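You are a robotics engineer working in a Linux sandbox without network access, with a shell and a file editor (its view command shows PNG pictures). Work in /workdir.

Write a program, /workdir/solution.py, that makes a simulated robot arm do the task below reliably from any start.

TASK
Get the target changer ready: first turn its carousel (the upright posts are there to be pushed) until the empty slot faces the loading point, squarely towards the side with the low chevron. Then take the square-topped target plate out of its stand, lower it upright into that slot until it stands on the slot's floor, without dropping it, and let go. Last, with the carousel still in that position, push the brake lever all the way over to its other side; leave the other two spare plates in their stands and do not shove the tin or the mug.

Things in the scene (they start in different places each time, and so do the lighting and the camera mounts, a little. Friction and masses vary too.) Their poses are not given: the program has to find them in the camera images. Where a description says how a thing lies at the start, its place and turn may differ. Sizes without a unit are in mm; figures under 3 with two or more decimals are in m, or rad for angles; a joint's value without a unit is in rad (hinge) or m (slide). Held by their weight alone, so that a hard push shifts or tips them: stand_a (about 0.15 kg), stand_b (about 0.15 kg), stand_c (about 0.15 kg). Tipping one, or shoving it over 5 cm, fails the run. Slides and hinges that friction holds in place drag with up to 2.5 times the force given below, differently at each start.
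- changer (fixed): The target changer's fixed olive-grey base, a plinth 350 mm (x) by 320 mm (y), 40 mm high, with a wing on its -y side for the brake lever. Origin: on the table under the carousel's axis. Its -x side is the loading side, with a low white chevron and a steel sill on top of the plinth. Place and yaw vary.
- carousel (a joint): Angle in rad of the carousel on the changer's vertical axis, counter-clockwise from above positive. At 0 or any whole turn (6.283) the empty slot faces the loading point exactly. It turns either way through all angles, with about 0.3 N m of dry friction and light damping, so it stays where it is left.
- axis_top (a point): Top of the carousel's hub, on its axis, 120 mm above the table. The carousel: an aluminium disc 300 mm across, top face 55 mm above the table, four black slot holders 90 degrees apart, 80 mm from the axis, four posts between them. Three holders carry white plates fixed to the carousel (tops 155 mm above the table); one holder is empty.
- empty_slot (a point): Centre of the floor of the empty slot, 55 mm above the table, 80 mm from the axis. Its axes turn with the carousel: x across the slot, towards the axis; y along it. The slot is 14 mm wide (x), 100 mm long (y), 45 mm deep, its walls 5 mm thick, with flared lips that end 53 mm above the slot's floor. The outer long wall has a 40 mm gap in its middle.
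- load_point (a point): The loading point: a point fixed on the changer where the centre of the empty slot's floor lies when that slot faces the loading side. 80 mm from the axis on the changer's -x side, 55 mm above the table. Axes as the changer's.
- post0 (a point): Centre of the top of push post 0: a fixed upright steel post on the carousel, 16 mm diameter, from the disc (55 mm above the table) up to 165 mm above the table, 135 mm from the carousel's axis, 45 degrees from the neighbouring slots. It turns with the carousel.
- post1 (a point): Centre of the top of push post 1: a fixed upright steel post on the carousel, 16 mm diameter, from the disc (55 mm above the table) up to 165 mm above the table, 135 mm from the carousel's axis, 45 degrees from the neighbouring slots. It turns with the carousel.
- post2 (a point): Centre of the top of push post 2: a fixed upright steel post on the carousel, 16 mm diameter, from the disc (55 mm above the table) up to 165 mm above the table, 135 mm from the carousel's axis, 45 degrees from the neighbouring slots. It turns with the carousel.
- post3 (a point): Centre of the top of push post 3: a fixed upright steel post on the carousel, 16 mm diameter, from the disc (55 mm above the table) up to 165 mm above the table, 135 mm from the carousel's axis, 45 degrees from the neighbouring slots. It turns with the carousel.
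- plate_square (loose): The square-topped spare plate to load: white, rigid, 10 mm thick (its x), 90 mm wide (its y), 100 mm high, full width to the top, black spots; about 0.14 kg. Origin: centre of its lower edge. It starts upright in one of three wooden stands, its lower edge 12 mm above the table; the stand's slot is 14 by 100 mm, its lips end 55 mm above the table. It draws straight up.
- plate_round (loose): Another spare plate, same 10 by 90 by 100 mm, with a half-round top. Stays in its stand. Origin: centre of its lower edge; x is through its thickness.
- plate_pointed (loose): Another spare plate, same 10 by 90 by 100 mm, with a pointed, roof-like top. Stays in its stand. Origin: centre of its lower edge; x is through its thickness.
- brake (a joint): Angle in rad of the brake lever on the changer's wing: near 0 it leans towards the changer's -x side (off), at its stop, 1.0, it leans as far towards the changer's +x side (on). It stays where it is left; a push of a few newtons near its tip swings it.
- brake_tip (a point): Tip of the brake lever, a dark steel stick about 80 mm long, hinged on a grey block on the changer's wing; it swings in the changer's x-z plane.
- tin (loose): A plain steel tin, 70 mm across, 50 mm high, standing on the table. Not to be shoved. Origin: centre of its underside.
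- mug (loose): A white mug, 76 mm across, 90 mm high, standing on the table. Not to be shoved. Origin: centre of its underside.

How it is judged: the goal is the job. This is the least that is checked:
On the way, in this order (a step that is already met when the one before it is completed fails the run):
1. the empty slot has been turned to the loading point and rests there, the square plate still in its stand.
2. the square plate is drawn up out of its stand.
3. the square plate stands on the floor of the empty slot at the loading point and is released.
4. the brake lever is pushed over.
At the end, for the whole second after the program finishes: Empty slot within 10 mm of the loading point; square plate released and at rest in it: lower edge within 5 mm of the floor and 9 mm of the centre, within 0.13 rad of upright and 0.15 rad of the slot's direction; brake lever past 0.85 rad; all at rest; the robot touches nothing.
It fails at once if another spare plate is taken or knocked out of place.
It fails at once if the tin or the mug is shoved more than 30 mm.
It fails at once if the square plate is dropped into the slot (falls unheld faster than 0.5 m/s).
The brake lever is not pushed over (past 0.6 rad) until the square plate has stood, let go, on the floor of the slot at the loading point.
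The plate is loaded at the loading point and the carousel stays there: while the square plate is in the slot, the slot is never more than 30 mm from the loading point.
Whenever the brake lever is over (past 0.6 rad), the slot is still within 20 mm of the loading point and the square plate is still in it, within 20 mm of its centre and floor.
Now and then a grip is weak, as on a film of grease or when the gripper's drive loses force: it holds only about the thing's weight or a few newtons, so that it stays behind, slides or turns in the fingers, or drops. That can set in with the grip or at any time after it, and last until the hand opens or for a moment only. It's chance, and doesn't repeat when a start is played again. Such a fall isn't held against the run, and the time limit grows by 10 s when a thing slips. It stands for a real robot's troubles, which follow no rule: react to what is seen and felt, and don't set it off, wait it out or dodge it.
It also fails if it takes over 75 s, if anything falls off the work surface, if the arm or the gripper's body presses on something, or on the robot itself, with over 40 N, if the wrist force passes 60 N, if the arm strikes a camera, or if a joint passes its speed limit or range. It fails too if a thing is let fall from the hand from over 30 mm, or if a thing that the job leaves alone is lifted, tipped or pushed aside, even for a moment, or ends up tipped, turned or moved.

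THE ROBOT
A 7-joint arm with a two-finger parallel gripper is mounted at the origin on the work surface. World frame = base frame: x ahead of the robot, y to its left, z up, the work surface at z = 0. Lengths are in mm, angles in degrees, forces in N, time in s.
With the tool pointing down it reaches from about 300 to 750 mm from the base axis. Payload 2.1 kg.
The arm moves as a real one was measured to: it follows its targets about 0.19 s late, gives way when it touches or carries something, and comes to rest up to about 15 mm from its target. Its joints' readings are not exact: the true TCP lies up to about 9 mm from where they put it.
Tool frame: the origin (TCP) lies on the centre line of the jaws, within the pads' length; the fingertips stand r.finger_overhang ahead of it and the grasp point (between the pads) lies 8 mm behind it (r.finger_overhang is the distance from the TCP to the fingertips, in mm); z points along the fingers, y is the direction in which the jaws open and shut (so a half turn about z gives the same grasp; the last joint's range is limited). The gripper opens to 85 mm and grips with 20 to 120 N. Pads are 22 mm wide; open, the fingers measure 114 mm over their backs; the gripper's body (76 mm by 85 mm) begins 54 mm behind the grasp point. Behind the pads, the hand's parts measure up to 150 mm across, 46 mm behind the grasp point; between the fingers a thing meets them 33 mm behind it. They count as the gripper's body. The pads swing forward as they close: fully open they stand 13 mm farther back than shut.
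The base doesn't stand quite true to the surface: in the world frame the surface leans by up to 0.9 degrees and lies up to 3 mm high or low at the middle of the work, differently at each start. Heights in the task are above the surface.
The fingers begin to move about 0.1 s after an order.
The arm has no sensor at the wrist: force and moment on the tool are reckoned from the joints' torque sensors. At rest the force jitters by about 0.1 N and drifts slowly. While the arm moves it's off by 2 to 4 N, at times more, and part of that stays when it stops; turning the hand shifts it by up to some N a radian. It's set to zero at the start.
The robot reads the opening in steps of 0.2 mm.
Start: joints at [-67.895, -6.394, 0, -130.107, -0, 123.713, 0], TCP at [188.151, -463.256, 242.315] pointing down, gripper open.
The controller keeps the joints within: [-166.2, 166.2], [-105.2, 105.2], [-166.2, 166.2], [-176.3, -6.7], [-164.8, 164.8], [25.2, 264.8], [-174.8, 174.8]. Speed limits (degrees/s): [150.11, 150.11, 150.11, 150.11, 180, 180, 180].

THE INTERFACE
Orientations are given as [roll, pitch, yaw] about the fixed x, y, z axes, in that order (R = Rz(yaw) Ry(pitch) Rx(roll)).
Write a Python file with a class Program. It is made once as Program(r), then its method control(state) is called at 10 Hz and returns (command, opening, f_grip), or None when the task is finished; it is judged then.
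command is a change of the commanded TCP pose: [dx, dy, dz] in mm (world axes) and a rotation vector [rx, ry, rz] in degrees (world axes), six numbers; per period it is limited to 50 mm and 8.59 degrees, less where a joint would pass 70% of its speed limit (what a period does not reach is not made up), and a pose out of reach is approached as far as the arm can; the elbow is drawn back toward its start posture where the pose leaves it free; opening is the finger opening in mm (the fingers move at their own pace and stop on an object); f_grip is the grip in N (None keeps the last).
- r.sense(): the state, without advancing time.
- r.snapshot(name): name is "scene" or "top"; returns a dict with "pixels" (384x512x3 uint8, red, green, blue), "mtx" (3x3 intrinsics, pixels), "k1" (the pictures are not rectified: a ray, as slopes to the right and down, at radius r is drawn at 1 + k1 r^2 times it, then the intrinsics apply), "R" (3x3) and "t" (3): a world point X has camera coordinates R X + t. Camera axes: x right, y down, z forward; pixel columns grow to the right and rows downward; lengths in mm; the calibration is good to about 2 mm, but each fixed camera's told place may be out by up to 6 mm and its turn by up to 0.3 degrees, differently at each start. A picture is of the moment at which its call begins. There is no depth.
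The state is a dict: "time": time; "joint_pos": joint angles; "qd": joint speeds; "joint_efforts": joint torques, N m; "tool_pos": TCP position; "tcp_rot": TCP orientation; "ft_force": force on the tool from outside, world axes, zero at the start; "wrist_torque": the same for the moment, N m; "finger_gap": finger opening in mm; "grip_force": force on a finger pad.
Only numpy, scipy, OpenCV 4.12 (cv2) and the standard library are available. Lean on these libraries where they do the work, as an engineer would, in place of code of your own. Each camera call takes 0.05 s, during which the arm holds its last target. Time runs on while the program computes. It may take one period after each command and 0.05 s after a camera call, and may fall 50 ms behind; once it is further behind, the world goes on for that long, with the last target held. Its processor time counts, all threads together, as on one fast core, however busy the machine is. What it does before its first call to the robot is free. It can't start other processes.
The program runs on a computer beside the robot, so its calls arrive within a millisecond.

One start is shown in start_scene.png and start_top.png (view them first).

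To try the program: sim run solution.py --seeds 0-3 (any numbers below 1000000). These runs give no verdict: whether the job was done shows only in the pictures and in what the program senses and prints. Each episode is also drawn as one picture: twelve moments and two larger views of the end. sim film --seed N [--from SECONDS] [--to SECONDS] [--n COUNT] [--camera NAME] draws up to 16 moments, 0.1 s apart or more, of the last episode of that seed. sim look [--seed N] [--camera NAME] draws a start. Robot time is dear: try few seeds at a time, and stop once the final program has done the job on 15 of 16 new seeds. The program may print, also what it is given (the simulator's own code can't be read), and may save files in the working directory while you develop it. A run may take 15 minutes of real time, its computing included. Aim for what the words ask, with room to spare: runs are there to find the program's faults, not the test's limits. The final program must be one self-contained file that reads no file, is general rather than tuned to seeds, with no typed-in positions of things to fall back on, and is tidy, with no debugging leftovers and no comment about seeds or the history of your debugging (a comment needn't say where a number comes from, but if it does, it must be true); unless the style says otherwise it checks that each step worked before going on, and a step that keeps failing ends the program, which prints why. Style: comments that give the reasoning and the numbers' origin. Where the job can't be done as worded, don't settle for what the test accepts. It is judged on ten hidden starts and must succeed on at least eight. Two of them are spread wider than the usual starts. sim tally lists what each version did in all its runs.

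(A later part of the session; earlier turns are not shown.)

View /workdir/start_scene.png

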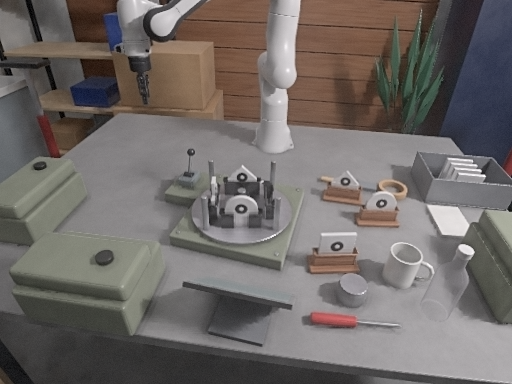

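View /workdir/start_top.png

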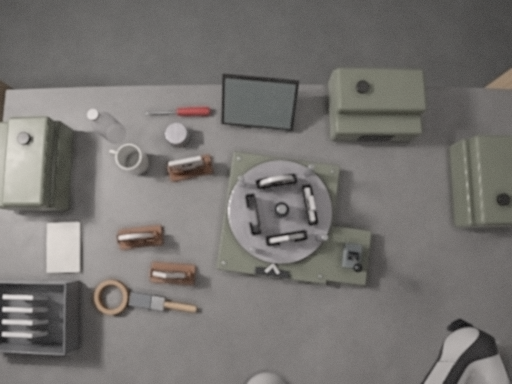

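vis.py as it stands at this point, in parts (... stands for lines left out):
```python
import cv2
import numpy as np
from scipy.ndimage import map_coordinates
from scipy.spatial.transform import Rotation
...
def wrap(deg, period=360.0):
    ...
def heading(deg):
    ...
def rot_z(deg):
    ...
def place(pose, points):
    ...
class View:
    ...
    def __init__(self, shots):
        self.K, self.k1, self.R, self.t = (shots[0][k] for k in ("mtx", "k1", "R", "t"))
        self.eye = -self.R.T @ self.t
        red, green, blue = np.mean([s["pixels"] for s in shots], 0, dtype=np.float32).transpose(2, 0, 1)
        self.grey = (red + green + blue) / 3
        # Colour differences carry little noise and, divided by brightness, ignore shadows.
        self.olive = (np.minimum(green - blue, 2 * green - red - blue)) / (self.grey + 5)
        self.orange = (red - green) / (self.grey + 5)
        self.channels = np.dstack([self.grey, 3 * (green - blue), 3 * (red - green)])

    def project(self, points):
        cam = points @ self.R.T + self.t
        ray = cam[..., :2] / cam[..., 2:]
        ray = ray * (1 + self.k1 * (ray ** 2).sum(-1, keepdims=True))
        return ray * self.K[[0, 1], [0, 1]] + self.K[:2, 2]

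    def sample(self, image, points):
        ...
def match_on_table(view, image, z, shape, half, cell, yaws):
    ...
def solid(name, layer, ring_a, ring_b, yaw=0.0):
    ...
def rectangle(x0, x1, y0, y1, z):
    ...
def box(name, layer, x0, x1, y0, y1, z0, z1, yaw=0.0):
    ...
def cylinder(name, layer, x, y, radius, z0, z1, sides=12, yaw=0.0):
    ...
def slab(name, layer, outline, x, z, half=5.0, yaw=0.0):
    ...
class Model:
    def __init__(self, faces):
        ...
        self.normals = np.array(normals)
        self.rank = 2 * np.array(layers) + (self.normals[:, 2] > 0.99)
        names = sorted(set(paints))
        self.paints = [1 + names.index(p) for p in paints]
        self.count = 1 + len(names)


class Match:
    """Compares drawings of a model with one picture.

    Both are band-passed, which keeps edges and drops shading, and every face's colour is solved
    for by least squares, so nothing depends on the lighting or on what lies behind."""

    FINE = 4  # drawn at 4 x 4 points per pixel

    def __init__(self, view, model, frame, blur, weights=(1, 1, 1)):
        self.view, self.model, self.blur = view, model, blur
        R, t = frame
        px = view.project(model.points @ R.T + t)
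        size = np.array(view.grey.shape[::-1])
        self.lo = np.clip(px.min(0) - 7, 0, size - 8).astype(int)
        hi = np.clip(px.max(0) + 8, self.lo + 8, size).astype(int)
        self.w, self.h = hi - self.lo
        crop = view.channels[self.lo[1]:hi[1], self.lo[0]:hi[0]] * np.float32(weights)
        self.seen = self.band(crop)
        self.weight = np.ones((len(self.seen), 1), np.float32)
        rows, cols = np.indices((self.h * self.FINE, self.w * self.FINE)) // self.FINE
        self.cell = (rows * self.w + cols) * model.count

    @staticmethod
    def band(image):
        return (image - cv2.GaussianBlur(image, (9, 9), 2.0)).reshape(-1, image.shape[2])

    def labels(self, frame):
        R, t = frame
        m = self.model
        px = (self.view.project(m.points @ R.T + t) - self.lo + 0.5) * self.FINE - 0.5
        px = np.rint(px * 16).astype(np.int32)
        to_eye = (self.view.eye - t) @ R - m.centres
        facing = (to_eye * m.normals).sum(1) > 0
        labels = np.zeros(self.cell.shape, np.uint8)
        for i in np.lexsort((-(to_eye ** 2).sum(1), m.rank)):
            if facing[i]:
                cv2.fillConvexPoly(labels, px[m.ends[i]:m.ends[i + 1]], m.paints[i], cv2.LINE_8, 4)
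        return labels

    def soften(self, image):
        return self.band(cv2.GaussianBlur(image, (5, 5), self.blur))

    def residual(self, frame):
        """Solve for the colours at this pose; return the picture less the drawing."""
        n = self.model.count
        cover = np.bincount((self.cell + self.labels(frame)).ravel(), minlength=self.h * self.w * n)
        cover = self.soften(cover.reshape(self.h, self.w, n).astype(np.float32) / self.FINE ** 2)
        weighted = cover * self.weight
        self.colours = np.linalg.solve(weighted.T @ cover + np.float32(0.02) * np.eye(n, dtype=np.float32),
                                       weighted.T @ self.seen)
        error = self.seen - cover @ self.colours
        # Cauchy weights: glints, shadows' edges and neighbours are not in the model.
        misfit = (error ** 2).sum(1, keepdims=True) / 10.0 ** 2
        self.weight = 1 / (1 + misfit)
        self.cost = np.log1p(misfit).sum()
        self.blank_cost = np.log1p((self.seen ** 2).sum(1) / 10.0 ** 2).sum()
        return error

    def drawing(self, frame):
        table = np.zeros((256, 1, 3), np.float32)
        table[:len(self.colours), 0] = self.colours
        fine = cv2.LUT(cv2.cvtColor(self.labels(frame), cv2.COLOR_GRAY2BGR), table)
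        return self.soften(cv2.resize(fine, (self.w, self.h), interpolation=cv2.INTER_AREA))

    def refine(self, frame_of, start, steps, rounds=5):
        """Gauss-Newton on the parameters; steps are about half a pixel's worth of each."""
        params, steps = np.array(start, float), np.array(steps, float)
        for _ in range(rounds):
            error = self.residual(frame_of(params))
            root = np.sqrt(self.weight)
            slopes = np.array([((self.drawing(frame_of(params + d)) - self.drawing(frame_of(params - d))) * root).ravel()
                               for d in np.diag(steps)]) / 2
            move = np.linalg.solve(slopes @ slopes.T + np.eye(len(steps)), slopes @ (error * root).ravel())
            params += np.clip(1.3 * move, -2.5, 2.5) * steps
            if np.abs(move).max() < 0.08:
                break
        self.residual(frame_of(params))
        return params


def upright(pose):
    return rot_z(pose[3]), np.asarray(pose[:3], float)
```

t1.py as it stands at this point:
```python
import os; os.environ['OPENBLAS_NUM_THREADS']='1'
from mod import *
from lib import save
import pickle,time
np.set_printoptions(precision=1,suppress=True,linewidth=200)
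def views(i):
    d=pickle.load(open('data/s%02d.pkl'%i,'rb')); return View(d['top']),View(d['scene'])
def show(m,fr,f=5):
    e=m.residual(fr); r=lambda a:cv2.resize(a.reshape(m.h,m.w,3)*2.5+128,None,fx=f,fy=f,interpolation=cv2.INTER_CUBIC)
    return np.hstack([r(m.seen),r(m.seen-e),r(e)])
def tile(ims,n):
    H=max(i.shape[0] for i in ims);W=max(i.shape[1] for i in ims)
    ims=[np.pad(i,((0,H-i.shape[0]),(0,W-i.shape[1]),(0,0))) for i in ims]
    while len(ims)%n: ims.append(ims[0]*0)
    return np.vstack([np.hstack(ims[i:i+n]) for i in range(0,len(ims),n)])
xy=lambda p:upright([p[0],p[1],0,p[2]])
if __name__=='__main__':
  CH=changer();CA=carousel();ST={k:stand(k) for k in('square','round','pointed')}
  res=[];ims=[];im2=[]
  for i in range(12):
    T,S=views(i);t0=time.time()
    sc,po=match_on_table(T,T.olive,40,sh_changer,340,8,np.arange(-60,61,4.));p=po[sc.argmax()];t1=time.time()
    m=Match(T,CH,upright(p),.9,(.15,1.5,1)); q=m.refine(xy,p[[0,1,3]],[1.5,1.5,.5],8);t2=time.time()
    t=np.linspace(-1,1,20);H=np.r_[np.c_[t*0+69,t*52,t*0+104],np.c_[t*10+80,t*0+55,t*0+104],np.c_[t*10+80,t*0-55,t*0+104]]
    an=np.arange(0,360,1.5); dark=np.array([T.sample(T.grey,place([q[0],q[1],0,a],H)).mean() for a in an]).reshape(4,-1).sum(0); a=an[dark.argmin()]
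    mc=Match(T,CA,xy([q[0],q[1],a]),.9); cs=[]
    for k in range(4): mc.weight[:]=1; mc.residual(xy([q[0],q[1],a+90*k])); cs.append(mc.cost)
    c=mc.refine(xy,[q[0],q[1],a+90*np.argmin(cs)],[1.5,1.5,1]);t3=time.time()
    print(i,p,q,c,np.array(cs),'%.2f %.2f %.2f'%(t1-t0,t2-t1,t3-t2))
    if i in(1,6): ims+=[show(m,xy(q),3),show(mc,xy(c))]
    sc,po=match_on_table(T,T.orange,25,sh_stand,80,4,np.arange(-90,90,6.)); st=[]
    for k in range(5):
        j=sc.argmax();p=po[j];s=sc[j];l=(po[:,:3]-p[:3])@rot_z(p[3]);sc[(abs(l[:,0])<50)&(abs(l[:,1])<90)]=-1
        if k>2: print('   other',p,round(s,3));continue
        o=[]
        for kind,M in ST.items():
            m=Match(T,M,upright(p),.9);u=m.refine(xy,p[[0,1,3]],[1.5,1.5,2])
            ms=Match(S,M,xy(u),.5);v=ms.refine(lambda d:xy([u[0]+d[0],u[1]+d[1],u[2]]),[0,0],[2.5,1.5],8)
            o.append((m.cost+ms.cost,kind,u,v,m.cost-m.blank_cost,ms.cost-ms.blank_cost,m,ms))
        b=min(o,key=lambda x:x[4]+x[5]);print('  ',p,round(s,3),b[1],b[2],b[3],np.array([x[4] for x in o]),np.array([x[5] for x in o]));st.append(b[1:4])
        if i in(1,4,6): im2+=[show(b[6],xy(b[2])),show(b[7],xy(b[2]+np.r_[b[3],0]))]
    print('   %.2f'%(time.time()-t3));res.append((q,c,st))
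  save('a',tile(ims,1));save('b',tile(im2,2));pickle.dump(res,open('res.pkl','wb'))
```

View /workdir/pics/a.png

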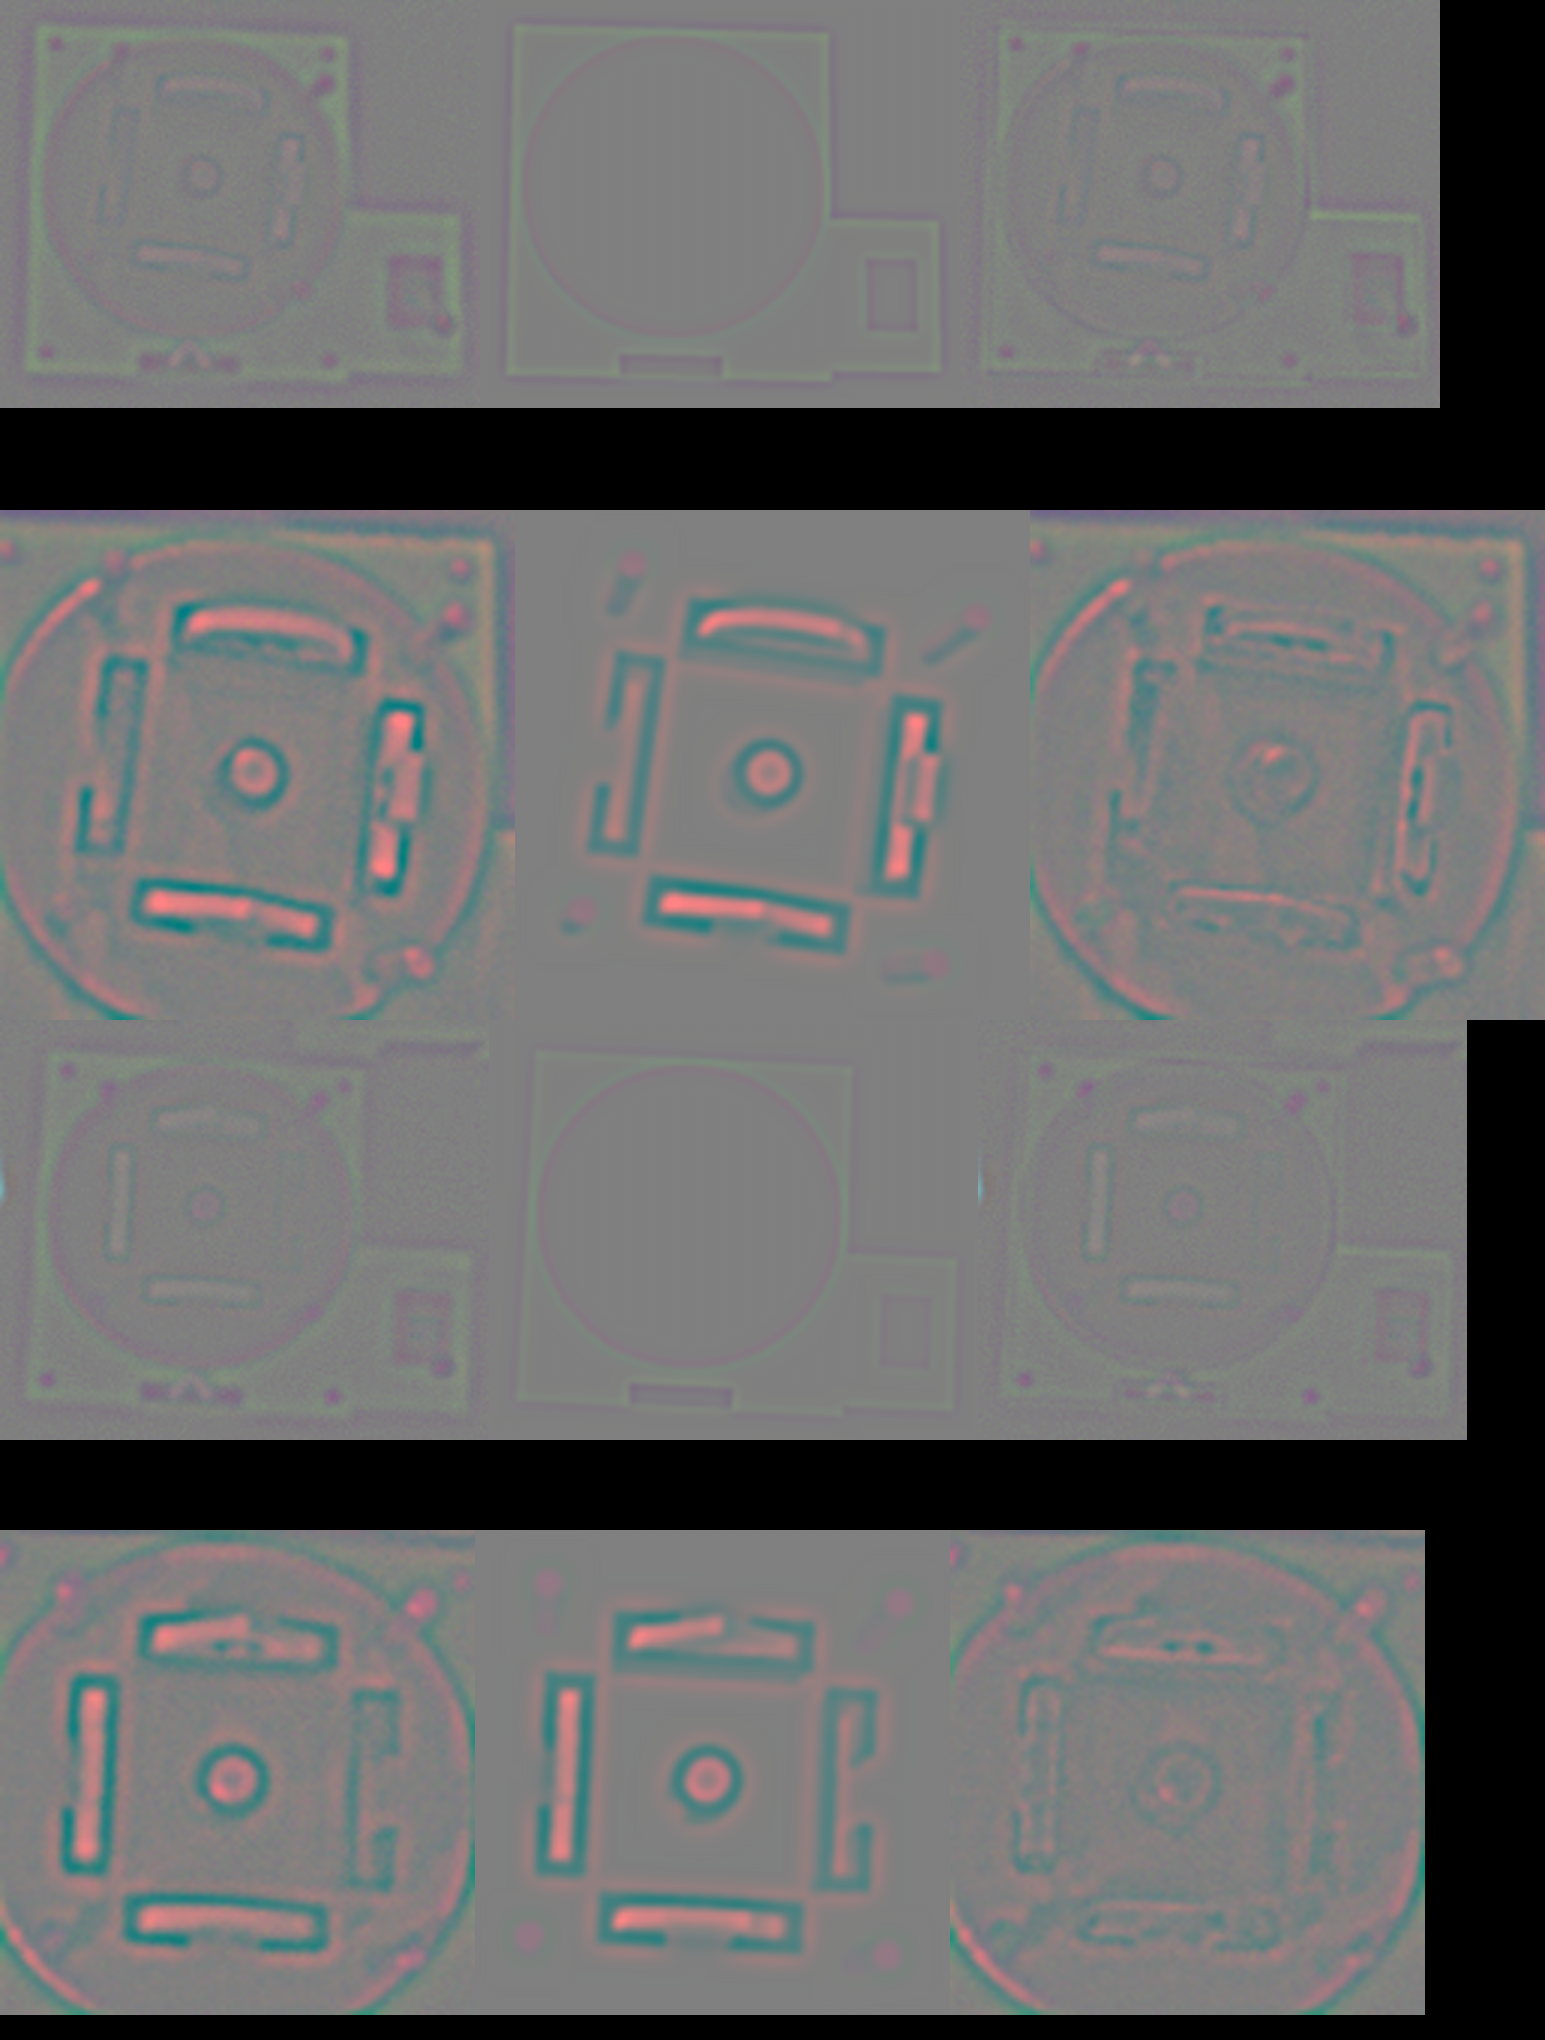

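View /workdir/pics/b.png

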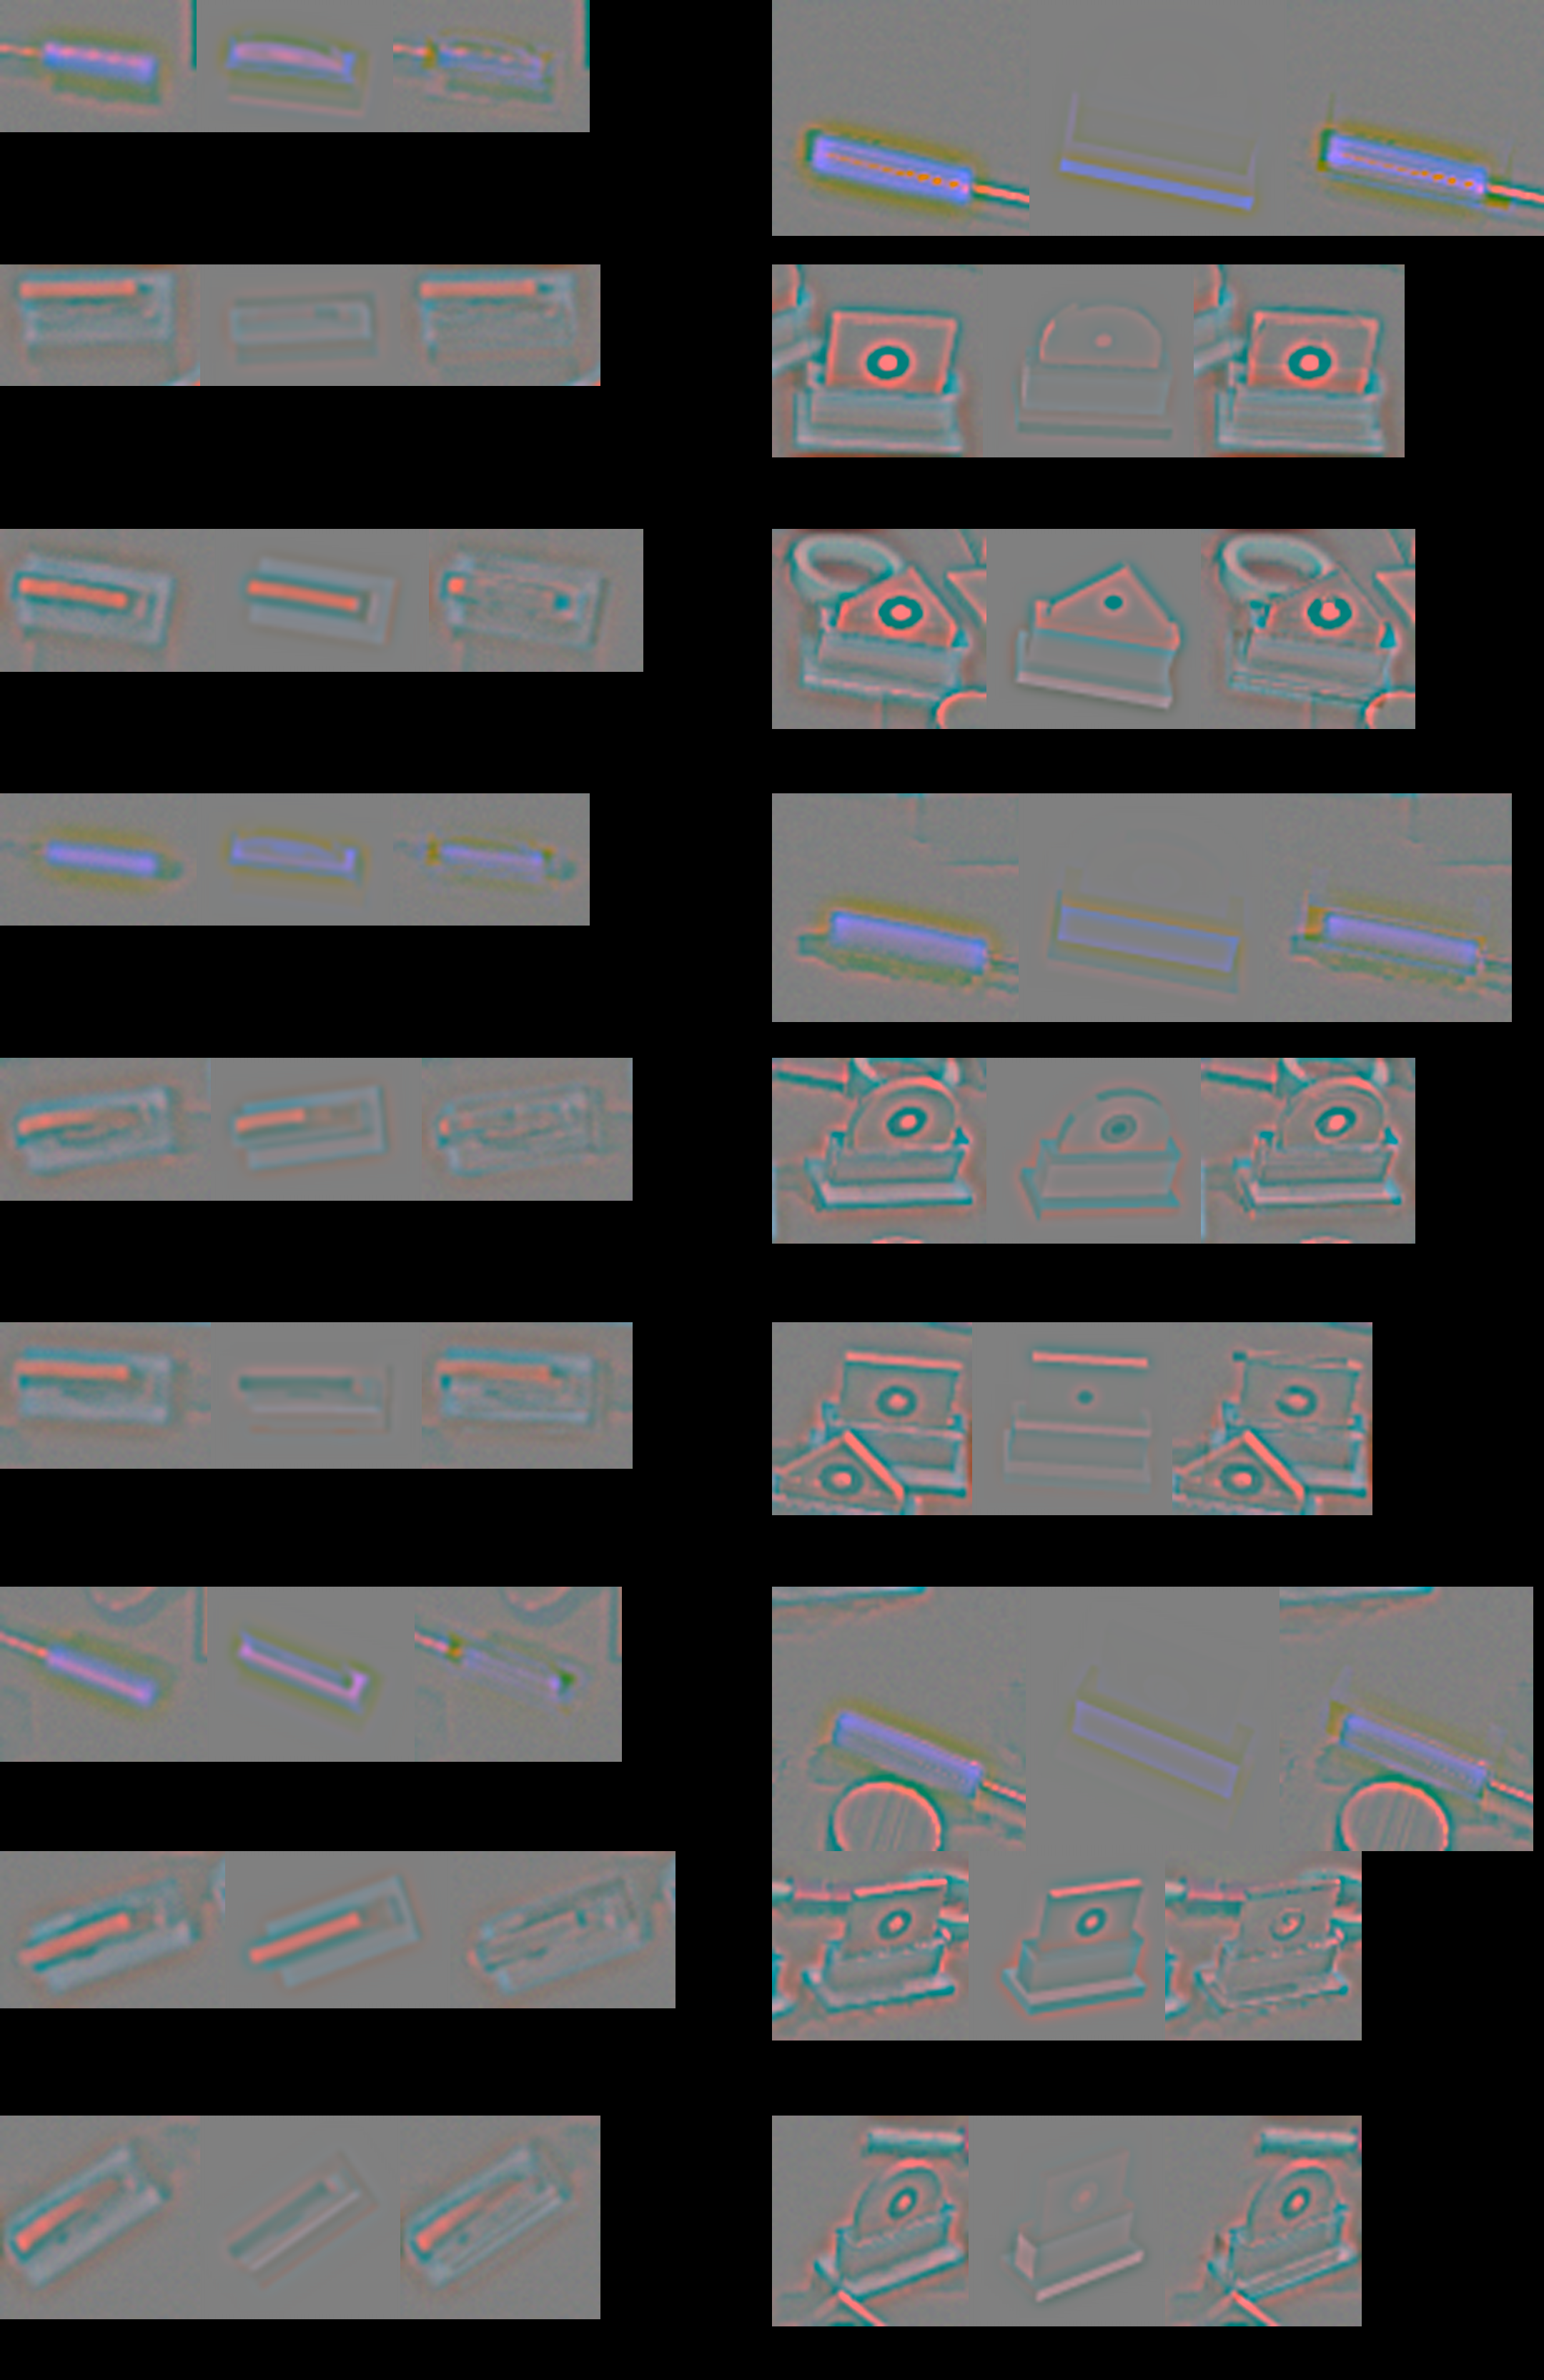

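```bash
cd /workdir; python3 - <<'E'
s=open('vis.py').read()
a=s.index("        # Colour differences carry"); b=s.index("    def project")
s=s[:a]+'''        # Colour differences divided by brightness ignore shadows. The second term of each
        # minimum tells olive from wood, and wood from plain red.
        self.olive = 100 * np.minimum(green - blue, 2 * green - red - blue) / (self.grey + 5)
        self.wood = 100 * np.minimum(red - green, 3 * (green - blue)) / (self.grey + 5)

'''+s[b:]
a=s.index("class Match"); b=s.index("def upright")
s=s[:a]+'''class Match:
    """Compares drawings of a model with one channel of one picture.

    Both are band-passed, which keeps edges and drops shading, and every face's tone is solved
    for by least squares, so nothing depends on the lighting or on what lies behind."""

    FINE = 4  # drawn at 4 x 4 points per pixel

    def __init__(self, view, image, model, frame, blur, outlier=15.0):
        self.view, self.model, self.blur, self.outlier = view, model, blur, outlier
        R, t = frame
        px = view.project(model.points @ R.T + t)
        size = np.array(image.shape[::-1])
        self.lo = np.clip(px.min(0) - 9, 0, size - 16).astype(int)
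        hi = np.clip(px.max(0) + 10, self.lo + 16, size).astype(int)
        self.w, self.h = hi - self.lo
        self.seen = self.band(image[self.lo[1]:hi[1], self.lo[0]:hi[0]]).ravel()
        rows, cols = np.indices((self.h * self.FINE, self.w * self.FINE)) // self.FINE
        self.cell = (rows * self.w + cols) * model.count

    def band(self, image):
        return image - cv2.blur(image, (2 * int(3 + 2 * self.blur) + 1,) * 2)

    def soften(self, image):
        return self.band(cv2.GaussianBlur(image, (2 * int(2.5 * self.blur + 1) + 1,) * 2, self.blur))

    def labels(self, frame):
        R, t = frame
        m = self.model
        px = (self.view.project(m.points @ R.T + t) - self.lo + 0.5) * self.FINE - 0.5
        px = np.rint(px * 16).astype(np.int32)
        to_eye = (self.view.eye - t) @ R - m.centres
        facing = (to_eye * m.normals).sum(1) > 0
        labels = np.zeros(self.cell.shape, np.uint8)
        for i in np.lexsort((-(to_eye ** 2).sum(1), m.rank)):
            if facing[i]:
                cv2.fillConvexPoly(labels, px[m.ends[i]:m.ends[i + 1]], m.paints[i], cv2.LINE_8, 4)
        return labels

    def score(self, frame):
        """Solve for the tones at this pose; return how much of the picture they explain."""
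        n = self.model.count
        cover = np.bincount((self.cell + self.labels(frame)).ravel(), minlength=self.h * self.w * n)
        cover = self.soften(cover.reshape(self.h, self.w, n).astype(np.float32) / self.FINE ** 2).reshape(-1, n)
        self.weight = np.ones_like(self.seen)
        for _ in range(2):
            weighted = cover.T * self.weight
            self.tones = np.linalg.solve(weighted @ cover + np.eye(n, dtype=np.float32) / 50, weighted @ self.seen)
            self.error = self.seen - cover @ self.tones
            # Cauchy weights: glints, shadows' edges and neighbours are not in the model.
            self.weight = 1 / (1 + (self.error / self.outlier) ** 2)
        return float((np.log1p((self.seen / self.outlier) ** 2) + np.log(self.weight)).sum())

    def drawing(self, frame):
        fine = cv2.LUT(self.labels(frame), np.pad(self.tones, (0, 256 - len(self.tones))))
        return self.soften(cv2.resize(fine, (self.w, self.h), interpolation=cv2.INTER_AREA)).ravel()

    def refine(self, frame_of, starts, steps, rounds=6):
        """Gauss-Newton from the best of the starts; steps are about half a pixel's worth of each
        parameter. Returns the parameters and their score."""
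        params = np.array(max(starts, key=lambda p: self.score(frame_of(p))), float)
        steps = np.array(steps, float)
        score = self.score(frame_of(params))
        for _ in range(rounds):
            slopes = np.array([self.drawing(frame_of(params + d)) - self.drawing(frame_of(params - d))
                               for d in np.diag(steps)]) / 2
            weighted = slopes * self.weight
            move = np.linalg.solve(weighted @ slopes.T + np.eye(len(steps)), weighted @ self.error)
            params += np.clip(1.3 * move, -2.5, 2.5) * steps
            score = self.score(frame_of(params))
            if np.abs(move).max() < 0.08:
                break
        return params, score


'''+s[b:]
open('vis.py','w').write(s)
s=open('t1.py').read()
s=s[:s.index("if __name__")].replace("e=m.residual(fr); r=lambda a:cv2.resize(a.reshape(m.h,m.w,3)*2.5+128","m.score(fr);e=m.error; r=lambda a:cv2.resize(np.dstack([a.reshape(m.h,m.w)]*3)*2+128")
s+='''
if __name__=='__main__':
  CH=changer(wx1=-20);CA=carousel();ST={k:stand(k) for k in('square','round','pointed')}
  res=[];ims=[];im2=[]
  for i in range(12):
    T,S=views(i);t0=time.time()
    sc,po=match_on_table(T,T.olive,40,sh_changer,340,8,np.arange(-60,61,4.));p=po[sc.argmax()];t1=time.time()
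    m=Match(T,T.olive,CH,upright(p),1.6,3); q,_=m.refine(xy,[p[[0,1,3]]],[1.5,1.5,.5],8);t2=time.time()
    t=np.linspace(-1,1,20);H=np.r_[np.c_[t*0+69,t*52,t*0+104],np.c_[t*10+80,t*0+55,t*0+104],np.c_[t*10+80,t*0-55,t*0+104]]
    an=np.arange(0,360,1.5); dark=np.array([T.sample(T.grey,place([q[0],q[1],0,a],H)).mean() for a in an]).reshape(4,-1).sum(0); a=an[dark.argmin()]
    mc=Match(T,T.grey,CA,xy([q[0],q[1],a]),.8)
    c,s=mc.refine(xy,[[q[0],q[1],a+90*k] for k in range(4)],[1.5,1.5,1]);t3=time.time()
    ms=Match(S,S.grey,CA,xy(c),.5); sh,s2=ms.refine(lambda d:xy(c+d),[[x,y,0] for x in(-10,0,10) for y in(-6,0,6)],[2.5,1.5,1],8)
    print(i,p,q,c,sh,np.array([mc.score(xy(c+[0,0,90*k])) for k in range(4)]),'%.2f %.2f %.2f %.2f'%(t1-t0,t2-t1,t3-t2,time.time()-t3))
    if i in(1,6): ims+=[show(mc,xy(c)),show(ms,xy(c+sh))]
    sc,po=match_on_table(T,np.clip(T.wood,0,25),25,sh_stand,80,4,np.arange(-90,90,6.)); st=[]
    for k in range(4):
        j=sc.argmax();p=po[j];s=sc[j];l=(po[:,:3]-p[:3])@rot_z(p[3]);sc[(abs(l[:,0])<50)&(abs(l[:,1])<90)]=-1
        if k>2: print('   other',p,round(s,3));continue
        o=[]
        w,_=Match(T,T.wood,ST['round'],upright(p),1.6,10).refine(xy,[p[[0,1,3]]],[2,2,3],8)
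        for kind,M in ST.items():
            m=Match(T,T.grey,M,xy(w),.8);u,s1=m.refine(xy,[w+[d,0,0] for d in (-4,0,4)],[1.5,1.5,2])
            ms=Match(S,S.grey,M,xy(u),.5);v,s2=ms.refine(lambda d:xy([u[0]+d[0],u[1]+d[1],u[2]]),[sh[:2]+[x,0] for x in(-5,0,5)],[2.5,1.5],8)
            o.append((0,kind,u,v,s1,s2,m,ms))
        b=max(o,key=lambda x:x[4]+x[5]);print('  ',p,round(s,1),w,b[1],b[2],b[3],np.array([x[4] for x in o]),np.array([x[5] for x in o]));st.append(b[1:4])
        if i in(1,4,6): im2+=[show(b[6],xy(b[2]),4),show(b[7],xy(b[2]+np.r_[b[3],0]),4)]
    print('   %.2f'%(time.time()-t3));res.append((q,c,st,sh))
  save('a',tile(ims,1));save('b',tile(im2,2));pickle.dump(res,open('res.pkl','wb'))
'''
open('t1.py','w').write(s)
E
python3 t1.py
```

View /workdir/pics/b.png

```text
0 [ 550. -152.    0.   -8.] [ 552.1 -152.7   -7.5] [ 552.1 -152.8  258.2] [-16.7  -3.4  -0.2] [2325.  1885.2 1941.7 1948.7] 0.03 0.09 0.13 0.27
   [630. 168.   0.  24.] 14.2 [632.6 171.5  23.9] square [627.7 174.6  24. ] [-8.1  0.6] [193.9 198.6 174. ] [772.8 657.3 631. ]
   [458. 192.   0. -30.] 13.3 [462.7 203.2 -29.1] round [462.8 203.1 -29.2] [-22.7   0.6] [374.2 450.  416.5] [317.1 491.8 309.7]
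   [542. 316.   0.  -6.] 13.1 [544.3 328.1  -7.3] pointed [544.6 328.8  -7.1] [-22.2   2.2] [271.1 331.  391.1] [349.5 368.5 524.8]
   other [406. 472.   0. -90.] 8.627
   0.76
1 [ 542. -168.    0.   -4.] [ 543.3 -167.8   -2.8] [ 545.2 -166.3  260. ] [13.6 -5.6 -0.3] [2105.3 1414.8 1668.2 1555.6] 0.03 0.09 0.13 0.26
   [570. 228.   0.   0.] 13.2 [567.6 238.1  -0.4] square [575.3 236.1   0.1] [13.5 -5.9] [132.4 127.1 118. ] [616.1 341.4 222.7]
   [502. 416.   0.  12.] 11.5 [505.5 427.2  -0.5] pointed [512.  430.5  -3.5] [20. -9.] [192.5 234.6 207.5] [665.7 786.7 841. ]
   [502. 112.   0.  48.] 11.1 [492.  120.3  33.2] round [498.7 125.   33. ] [12.7 -7.2] [ 97.7 113.9 103.9] [258.  466.2 319.7]
   other [406. 432.   0.   0.] 8.732
   0.76
2 [ 542. -224.    0.  -12.] [ 539.4 -223.1  -11.6] [ 539.4 -222.8  196.8] [ 4.4  7.8 -0.1] [2011.8 1486.  1398.2 1636.7] 0.03 0.09 0.11 0.20
   [502. 376.   0.  12.] 12.7 [503.  390.    8.5] pointed [503.2 392.9   8.5] [-5.9  0.2] [216.6 246.1 319.3] [392.7 581.7 648.9]
   [534. 220.   0.   0.] 12.1 [532.9 228.7  -6.5] square [541.3 233.5  -6.2] [6.3 0.5] [209.7 186.9  49.7] [1096.4  892.   318.9]
   [454. 164.   0.  -6.] 11.8 [456.4 175.8  -3.3] round [455.9 176.4  -3.4] [-3.6  2.2] [425.5 509.7 497.9] [325.  502.2 324. ]
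   other [386. 452.   0. -90.] 7.773
   0.65
3 [ 526. -192.    0.    0.] [ 523.9 -193.     1.3] [ 523.2 -192.2  283. ] [ 6.2  6.1 -0. ] [2333.5 1849.7 2030.4 1870. ] 0.03 0.07 0.10 0.18
   [622. 180.   0.  12.] 12.1 [618.6 188.7   6.4] pointed [621.3 186.9   1.4] [14.7  8.4] [ 74.   95.3 101.8] [276.6 226.6 896.9]
   [486. 344.   0.  36.] 11.9 [486.1 357.3  25.4] square [488.8 361.3  23.4] [7.7 2.9] [431.8 346.4 241.7] [867.7 672.  625.3]
   [502. 204.   0.  48.] 11.8 [495.9 209.7  37.4] round [496.9 212.1  36.7] [17.3 10. ] [59.7 80.9 61.8] [428.9 528.1 419.3]
   other [354. 492.   0. -90.] 7.5
   0.63
4 [ 518. -176.    0.    4.] [ 518.2 -176.8    5.9] [ 519.5 -175.4  134.5] [-9.  -3.6 -0.1] [2303.2 2008.4 1886.6 1879.6] 0.03 0.10 0.18 0.20
   [494. 416.   0.  12.] 13.1 [495.3 428.1   8.4] round [495.6 429.1   9.2] [-9.2  2.3] [212.3 293.3 242.7] [604.5 704.7 571.8]
   [630. 196.   0.   0.] 13.1 [631.6 204.5   2.3] pointed [634.1 202.1  -7.3] [-5.1  2.4] [ 96.7 108.8 115.6] [182.5 137.4 368.7]
   [538. 244.   0.  12.] 12.8 [544.6 257.3  -2.7] square [549.1 256.7  -2.9] [-9.1  1.4] [426.6 386.1 357.6] [626.7 395.2 265.6]
   other [334. 500.   0. -90.] 7.299
   0.66
5 [ 534. -232.    0.    4.] [ 531.4 -235.3    5.6] [ 531.5 -235.5  116.8] [ 8.2 -2.8  0.4] [2203.7 1817.8 1768.3 1725.8] 0.03 0.09 0.11 0.19
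   [650. 272.   0.  12.] 13.3 [654.3 280.4   7.6] square [660.1 282.2   5.9] [ 0.4 -1.5] [454.1 329.9 152.4] [805.7 570.3 586.5]
   [502. 380.   0.  18.] 11.3 [509.2 388.   -0. ] pointed [512.2 395.6  -0.5] [-2.7 -1.1] [322.1 361.1 438.6] [184.8 633.2 664.3]
   [446. 252.   0.  30.] 11.2 [446.4 263.9  19.6] round [443.7 263.8  13.9] [12.7 -1. ] [130.7 139.2 112.3] [601.6 701.1 437.4]
   other [466. 324.   0. -60.] 8.831
   0.62
6 [ 590. -104.    0.   -4.] [ 589.  -102.1   -2.1] [ 590.1 -101.3   87.6] [ 1.5  1.4 -0.1] [2135.5 1874.5 1752.3 1754.9] 0.03 0.07 0.08 0.21
   [378. 364.   0.  18.] 12.5 [376.5 372.7  20.9] square [377.6 373.1  21.6] [-2.2  2.2] [469.  435.3 369.9] [510.1 408.  373.2]
   [438. 204.   0.  48.] 11.1 [431.5 215.8  43.9] round [428.1 218.8  35.2] [13.8  4.2] [126.1 149.3  98.2] [176.8 619.9 337.7]
   [614. 152.   0.  30.] 10.6 [612.4 161.   18.1] round [622.2 162.2  12.6] [6.4 6.3] [184.6 242.8  67. ] [326.3 323.8 189.8]
   other [242. 496.   0. -90.] 7.117
   0.73
7 [ 558. -192.    0.   -8.] [ 553.1 -189.3   -7.4] [ 552.5 -189.9  115.1] [-2.   4.3 -0.2] [2182.1 1890.6 1701.6 1695.2] 0.03 0.09 0.13 0.18
   [530. 344.   0.  30.] 13.5 [529.7 355.   25.8] pointed [530.6 357.1  24.9] [-4.9  4.7] [155.4 220.5 320.1] [565.3 558.2 633.7]
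   [462. 240.   0.  -6.] 13.3 [465.4 251.7  -0.6] round [464.7 252.6  -0.2] [-7.7  4.9] [379.3 516.9 461.6] [677.6 843.8 640.9]
   [554. 116.   0.  18.] 12.9 [551.1 121.8   9.4] square [553.  127.2   7.3] [7.2 2. ] [183.1 176.9 157.7] [919.2 702.1 602.8]
   other [310. 476.   0. -90.] 7.476
   0.59
8 [ 558. -168.    0.    0.] [ 560.7 -172.5   -0.6] [ 561.  -171.   300.7] [9.  4.5 0. ] [2311.1 2010.9 2070.8 2019.3] 0.03 0.08 0.16 0.18
   [502. 460.   0.  30.] 13.8 [504.3 469.7  27.3] square [505.8 475.2  26.2] [13.7 -2.3] [407.7 309.4 157.7] [828.6 579.2 466.8]
   [630. 220.   0.   0.] 11.9 [635.3 229.1  -6.7] round [635.4 230.3 -10.4] [6.3 3.2] [72.6 81.8 67.9] [122.4 134.5 140.9]
   [466. 216.   0.  24.] 11.8 [464.9 224.5  21.7] pointed [465.5 224.3  22.1] [12.8  0.9] [166.7 270.6 341.3] [583.8 599.9 639.9]
   other [378. 484.   0. -90.] 7.737
   0.65
9 [ 566. -144.    0.    4.] [ 562.7 -145.6    5.4] [ 564.1 -143.4  270.4] [-7.   1.1  0.2] [2017.4 1525.  1674.2 1563.2] 0.03 0.11 0.11 0.19
   [490. 384.   0.  -6.] 12.3 [494.  397.4  -6.4] round [494.2 397.9  -6. ] [-3.5  1.9] [297.1 386.9 339.9] [610.3 652.6 587.1]
   [466. 208.   0. -18.] 12.3 [468.7 219.3 -16.5] pointed [468.7 219.6 -17. ] [-6.7  0.3] [267.7 338.9 403.4] [302.2 299.  456.7]
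   [562. 228.   0.   0.] 11.8 [558.7 244.6  -6.7] square [562.  246.1  -8.4] [-7.7  0.2] [172.6 191.5 159.3] [432.9 336.2 323.3]
   other [374. 476.   0.  60.] 7.813
   0.57
10 [542. -72.   0.  -8.] [542.5 -72.7  -9.8] [543.6 -72.7 173.3] [1.7 5.5 0.3] [2291.5 2041.5 2024.1 2040.3] 0.03 0.06 0.10 0.15
   [722. 260.   0.  12.] 13.7 [726.  273.5   7.3] pointed [729.8 274.5   5.6] [1.8 6.6] [151.4 193.6 291.8] [740.2 751.2 926.5]
   [550. 296.   0.  30.] 12.3 [547.3 309.8  25.1] square [543.6 308.6  20.5] [ 9.3 10.4] [138.8 141.2 115. ] [948.4 763.5 718.2]
   [426. 308.   0.  12.] 12.0 [423.6 322.9  11.8] round [423.4 324.1  12.1] [-3.2  4.4] [264.3 364.9 336.2] [369.4 358.7 356.3]
   other [294. 504.   0. -90.] 7.82
   0.60
11 [ 590. -120.    0.   12.] [ 585.3 -117.3   14.2] [ 585.4 -116.3  112.7] [ 6.9 -2.3 -0.1] [2227.2 1798.7 1607.8 1614.6] 0.03 0.14 0.13 0.24
   [538. 332.   0.  30.] 14.4 [540.6 337.2  27.3] square [535.2 337.   25.6] [12.2 -2.7] [198.6 187.  163.2] [209.  195.7 187.7]
   [418. 240.   0.  12.] 12.9 [416.3 252.2  15.2] pointed [416.3 252.4  15.5] [13.5 -3.2] [265.3 347.1 398. ] [576.1 593.9 647.4]
   [546. 156.   0.  -6.] 12.5 [550.  166.3  -4.3] round [549.8 165.5  -5.1] [10.  -2.3] [298.  392.2 378.8] [731.6 992.7 733.7]
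   other [350. 424.   0. -90.] 7.779
   0.63
```

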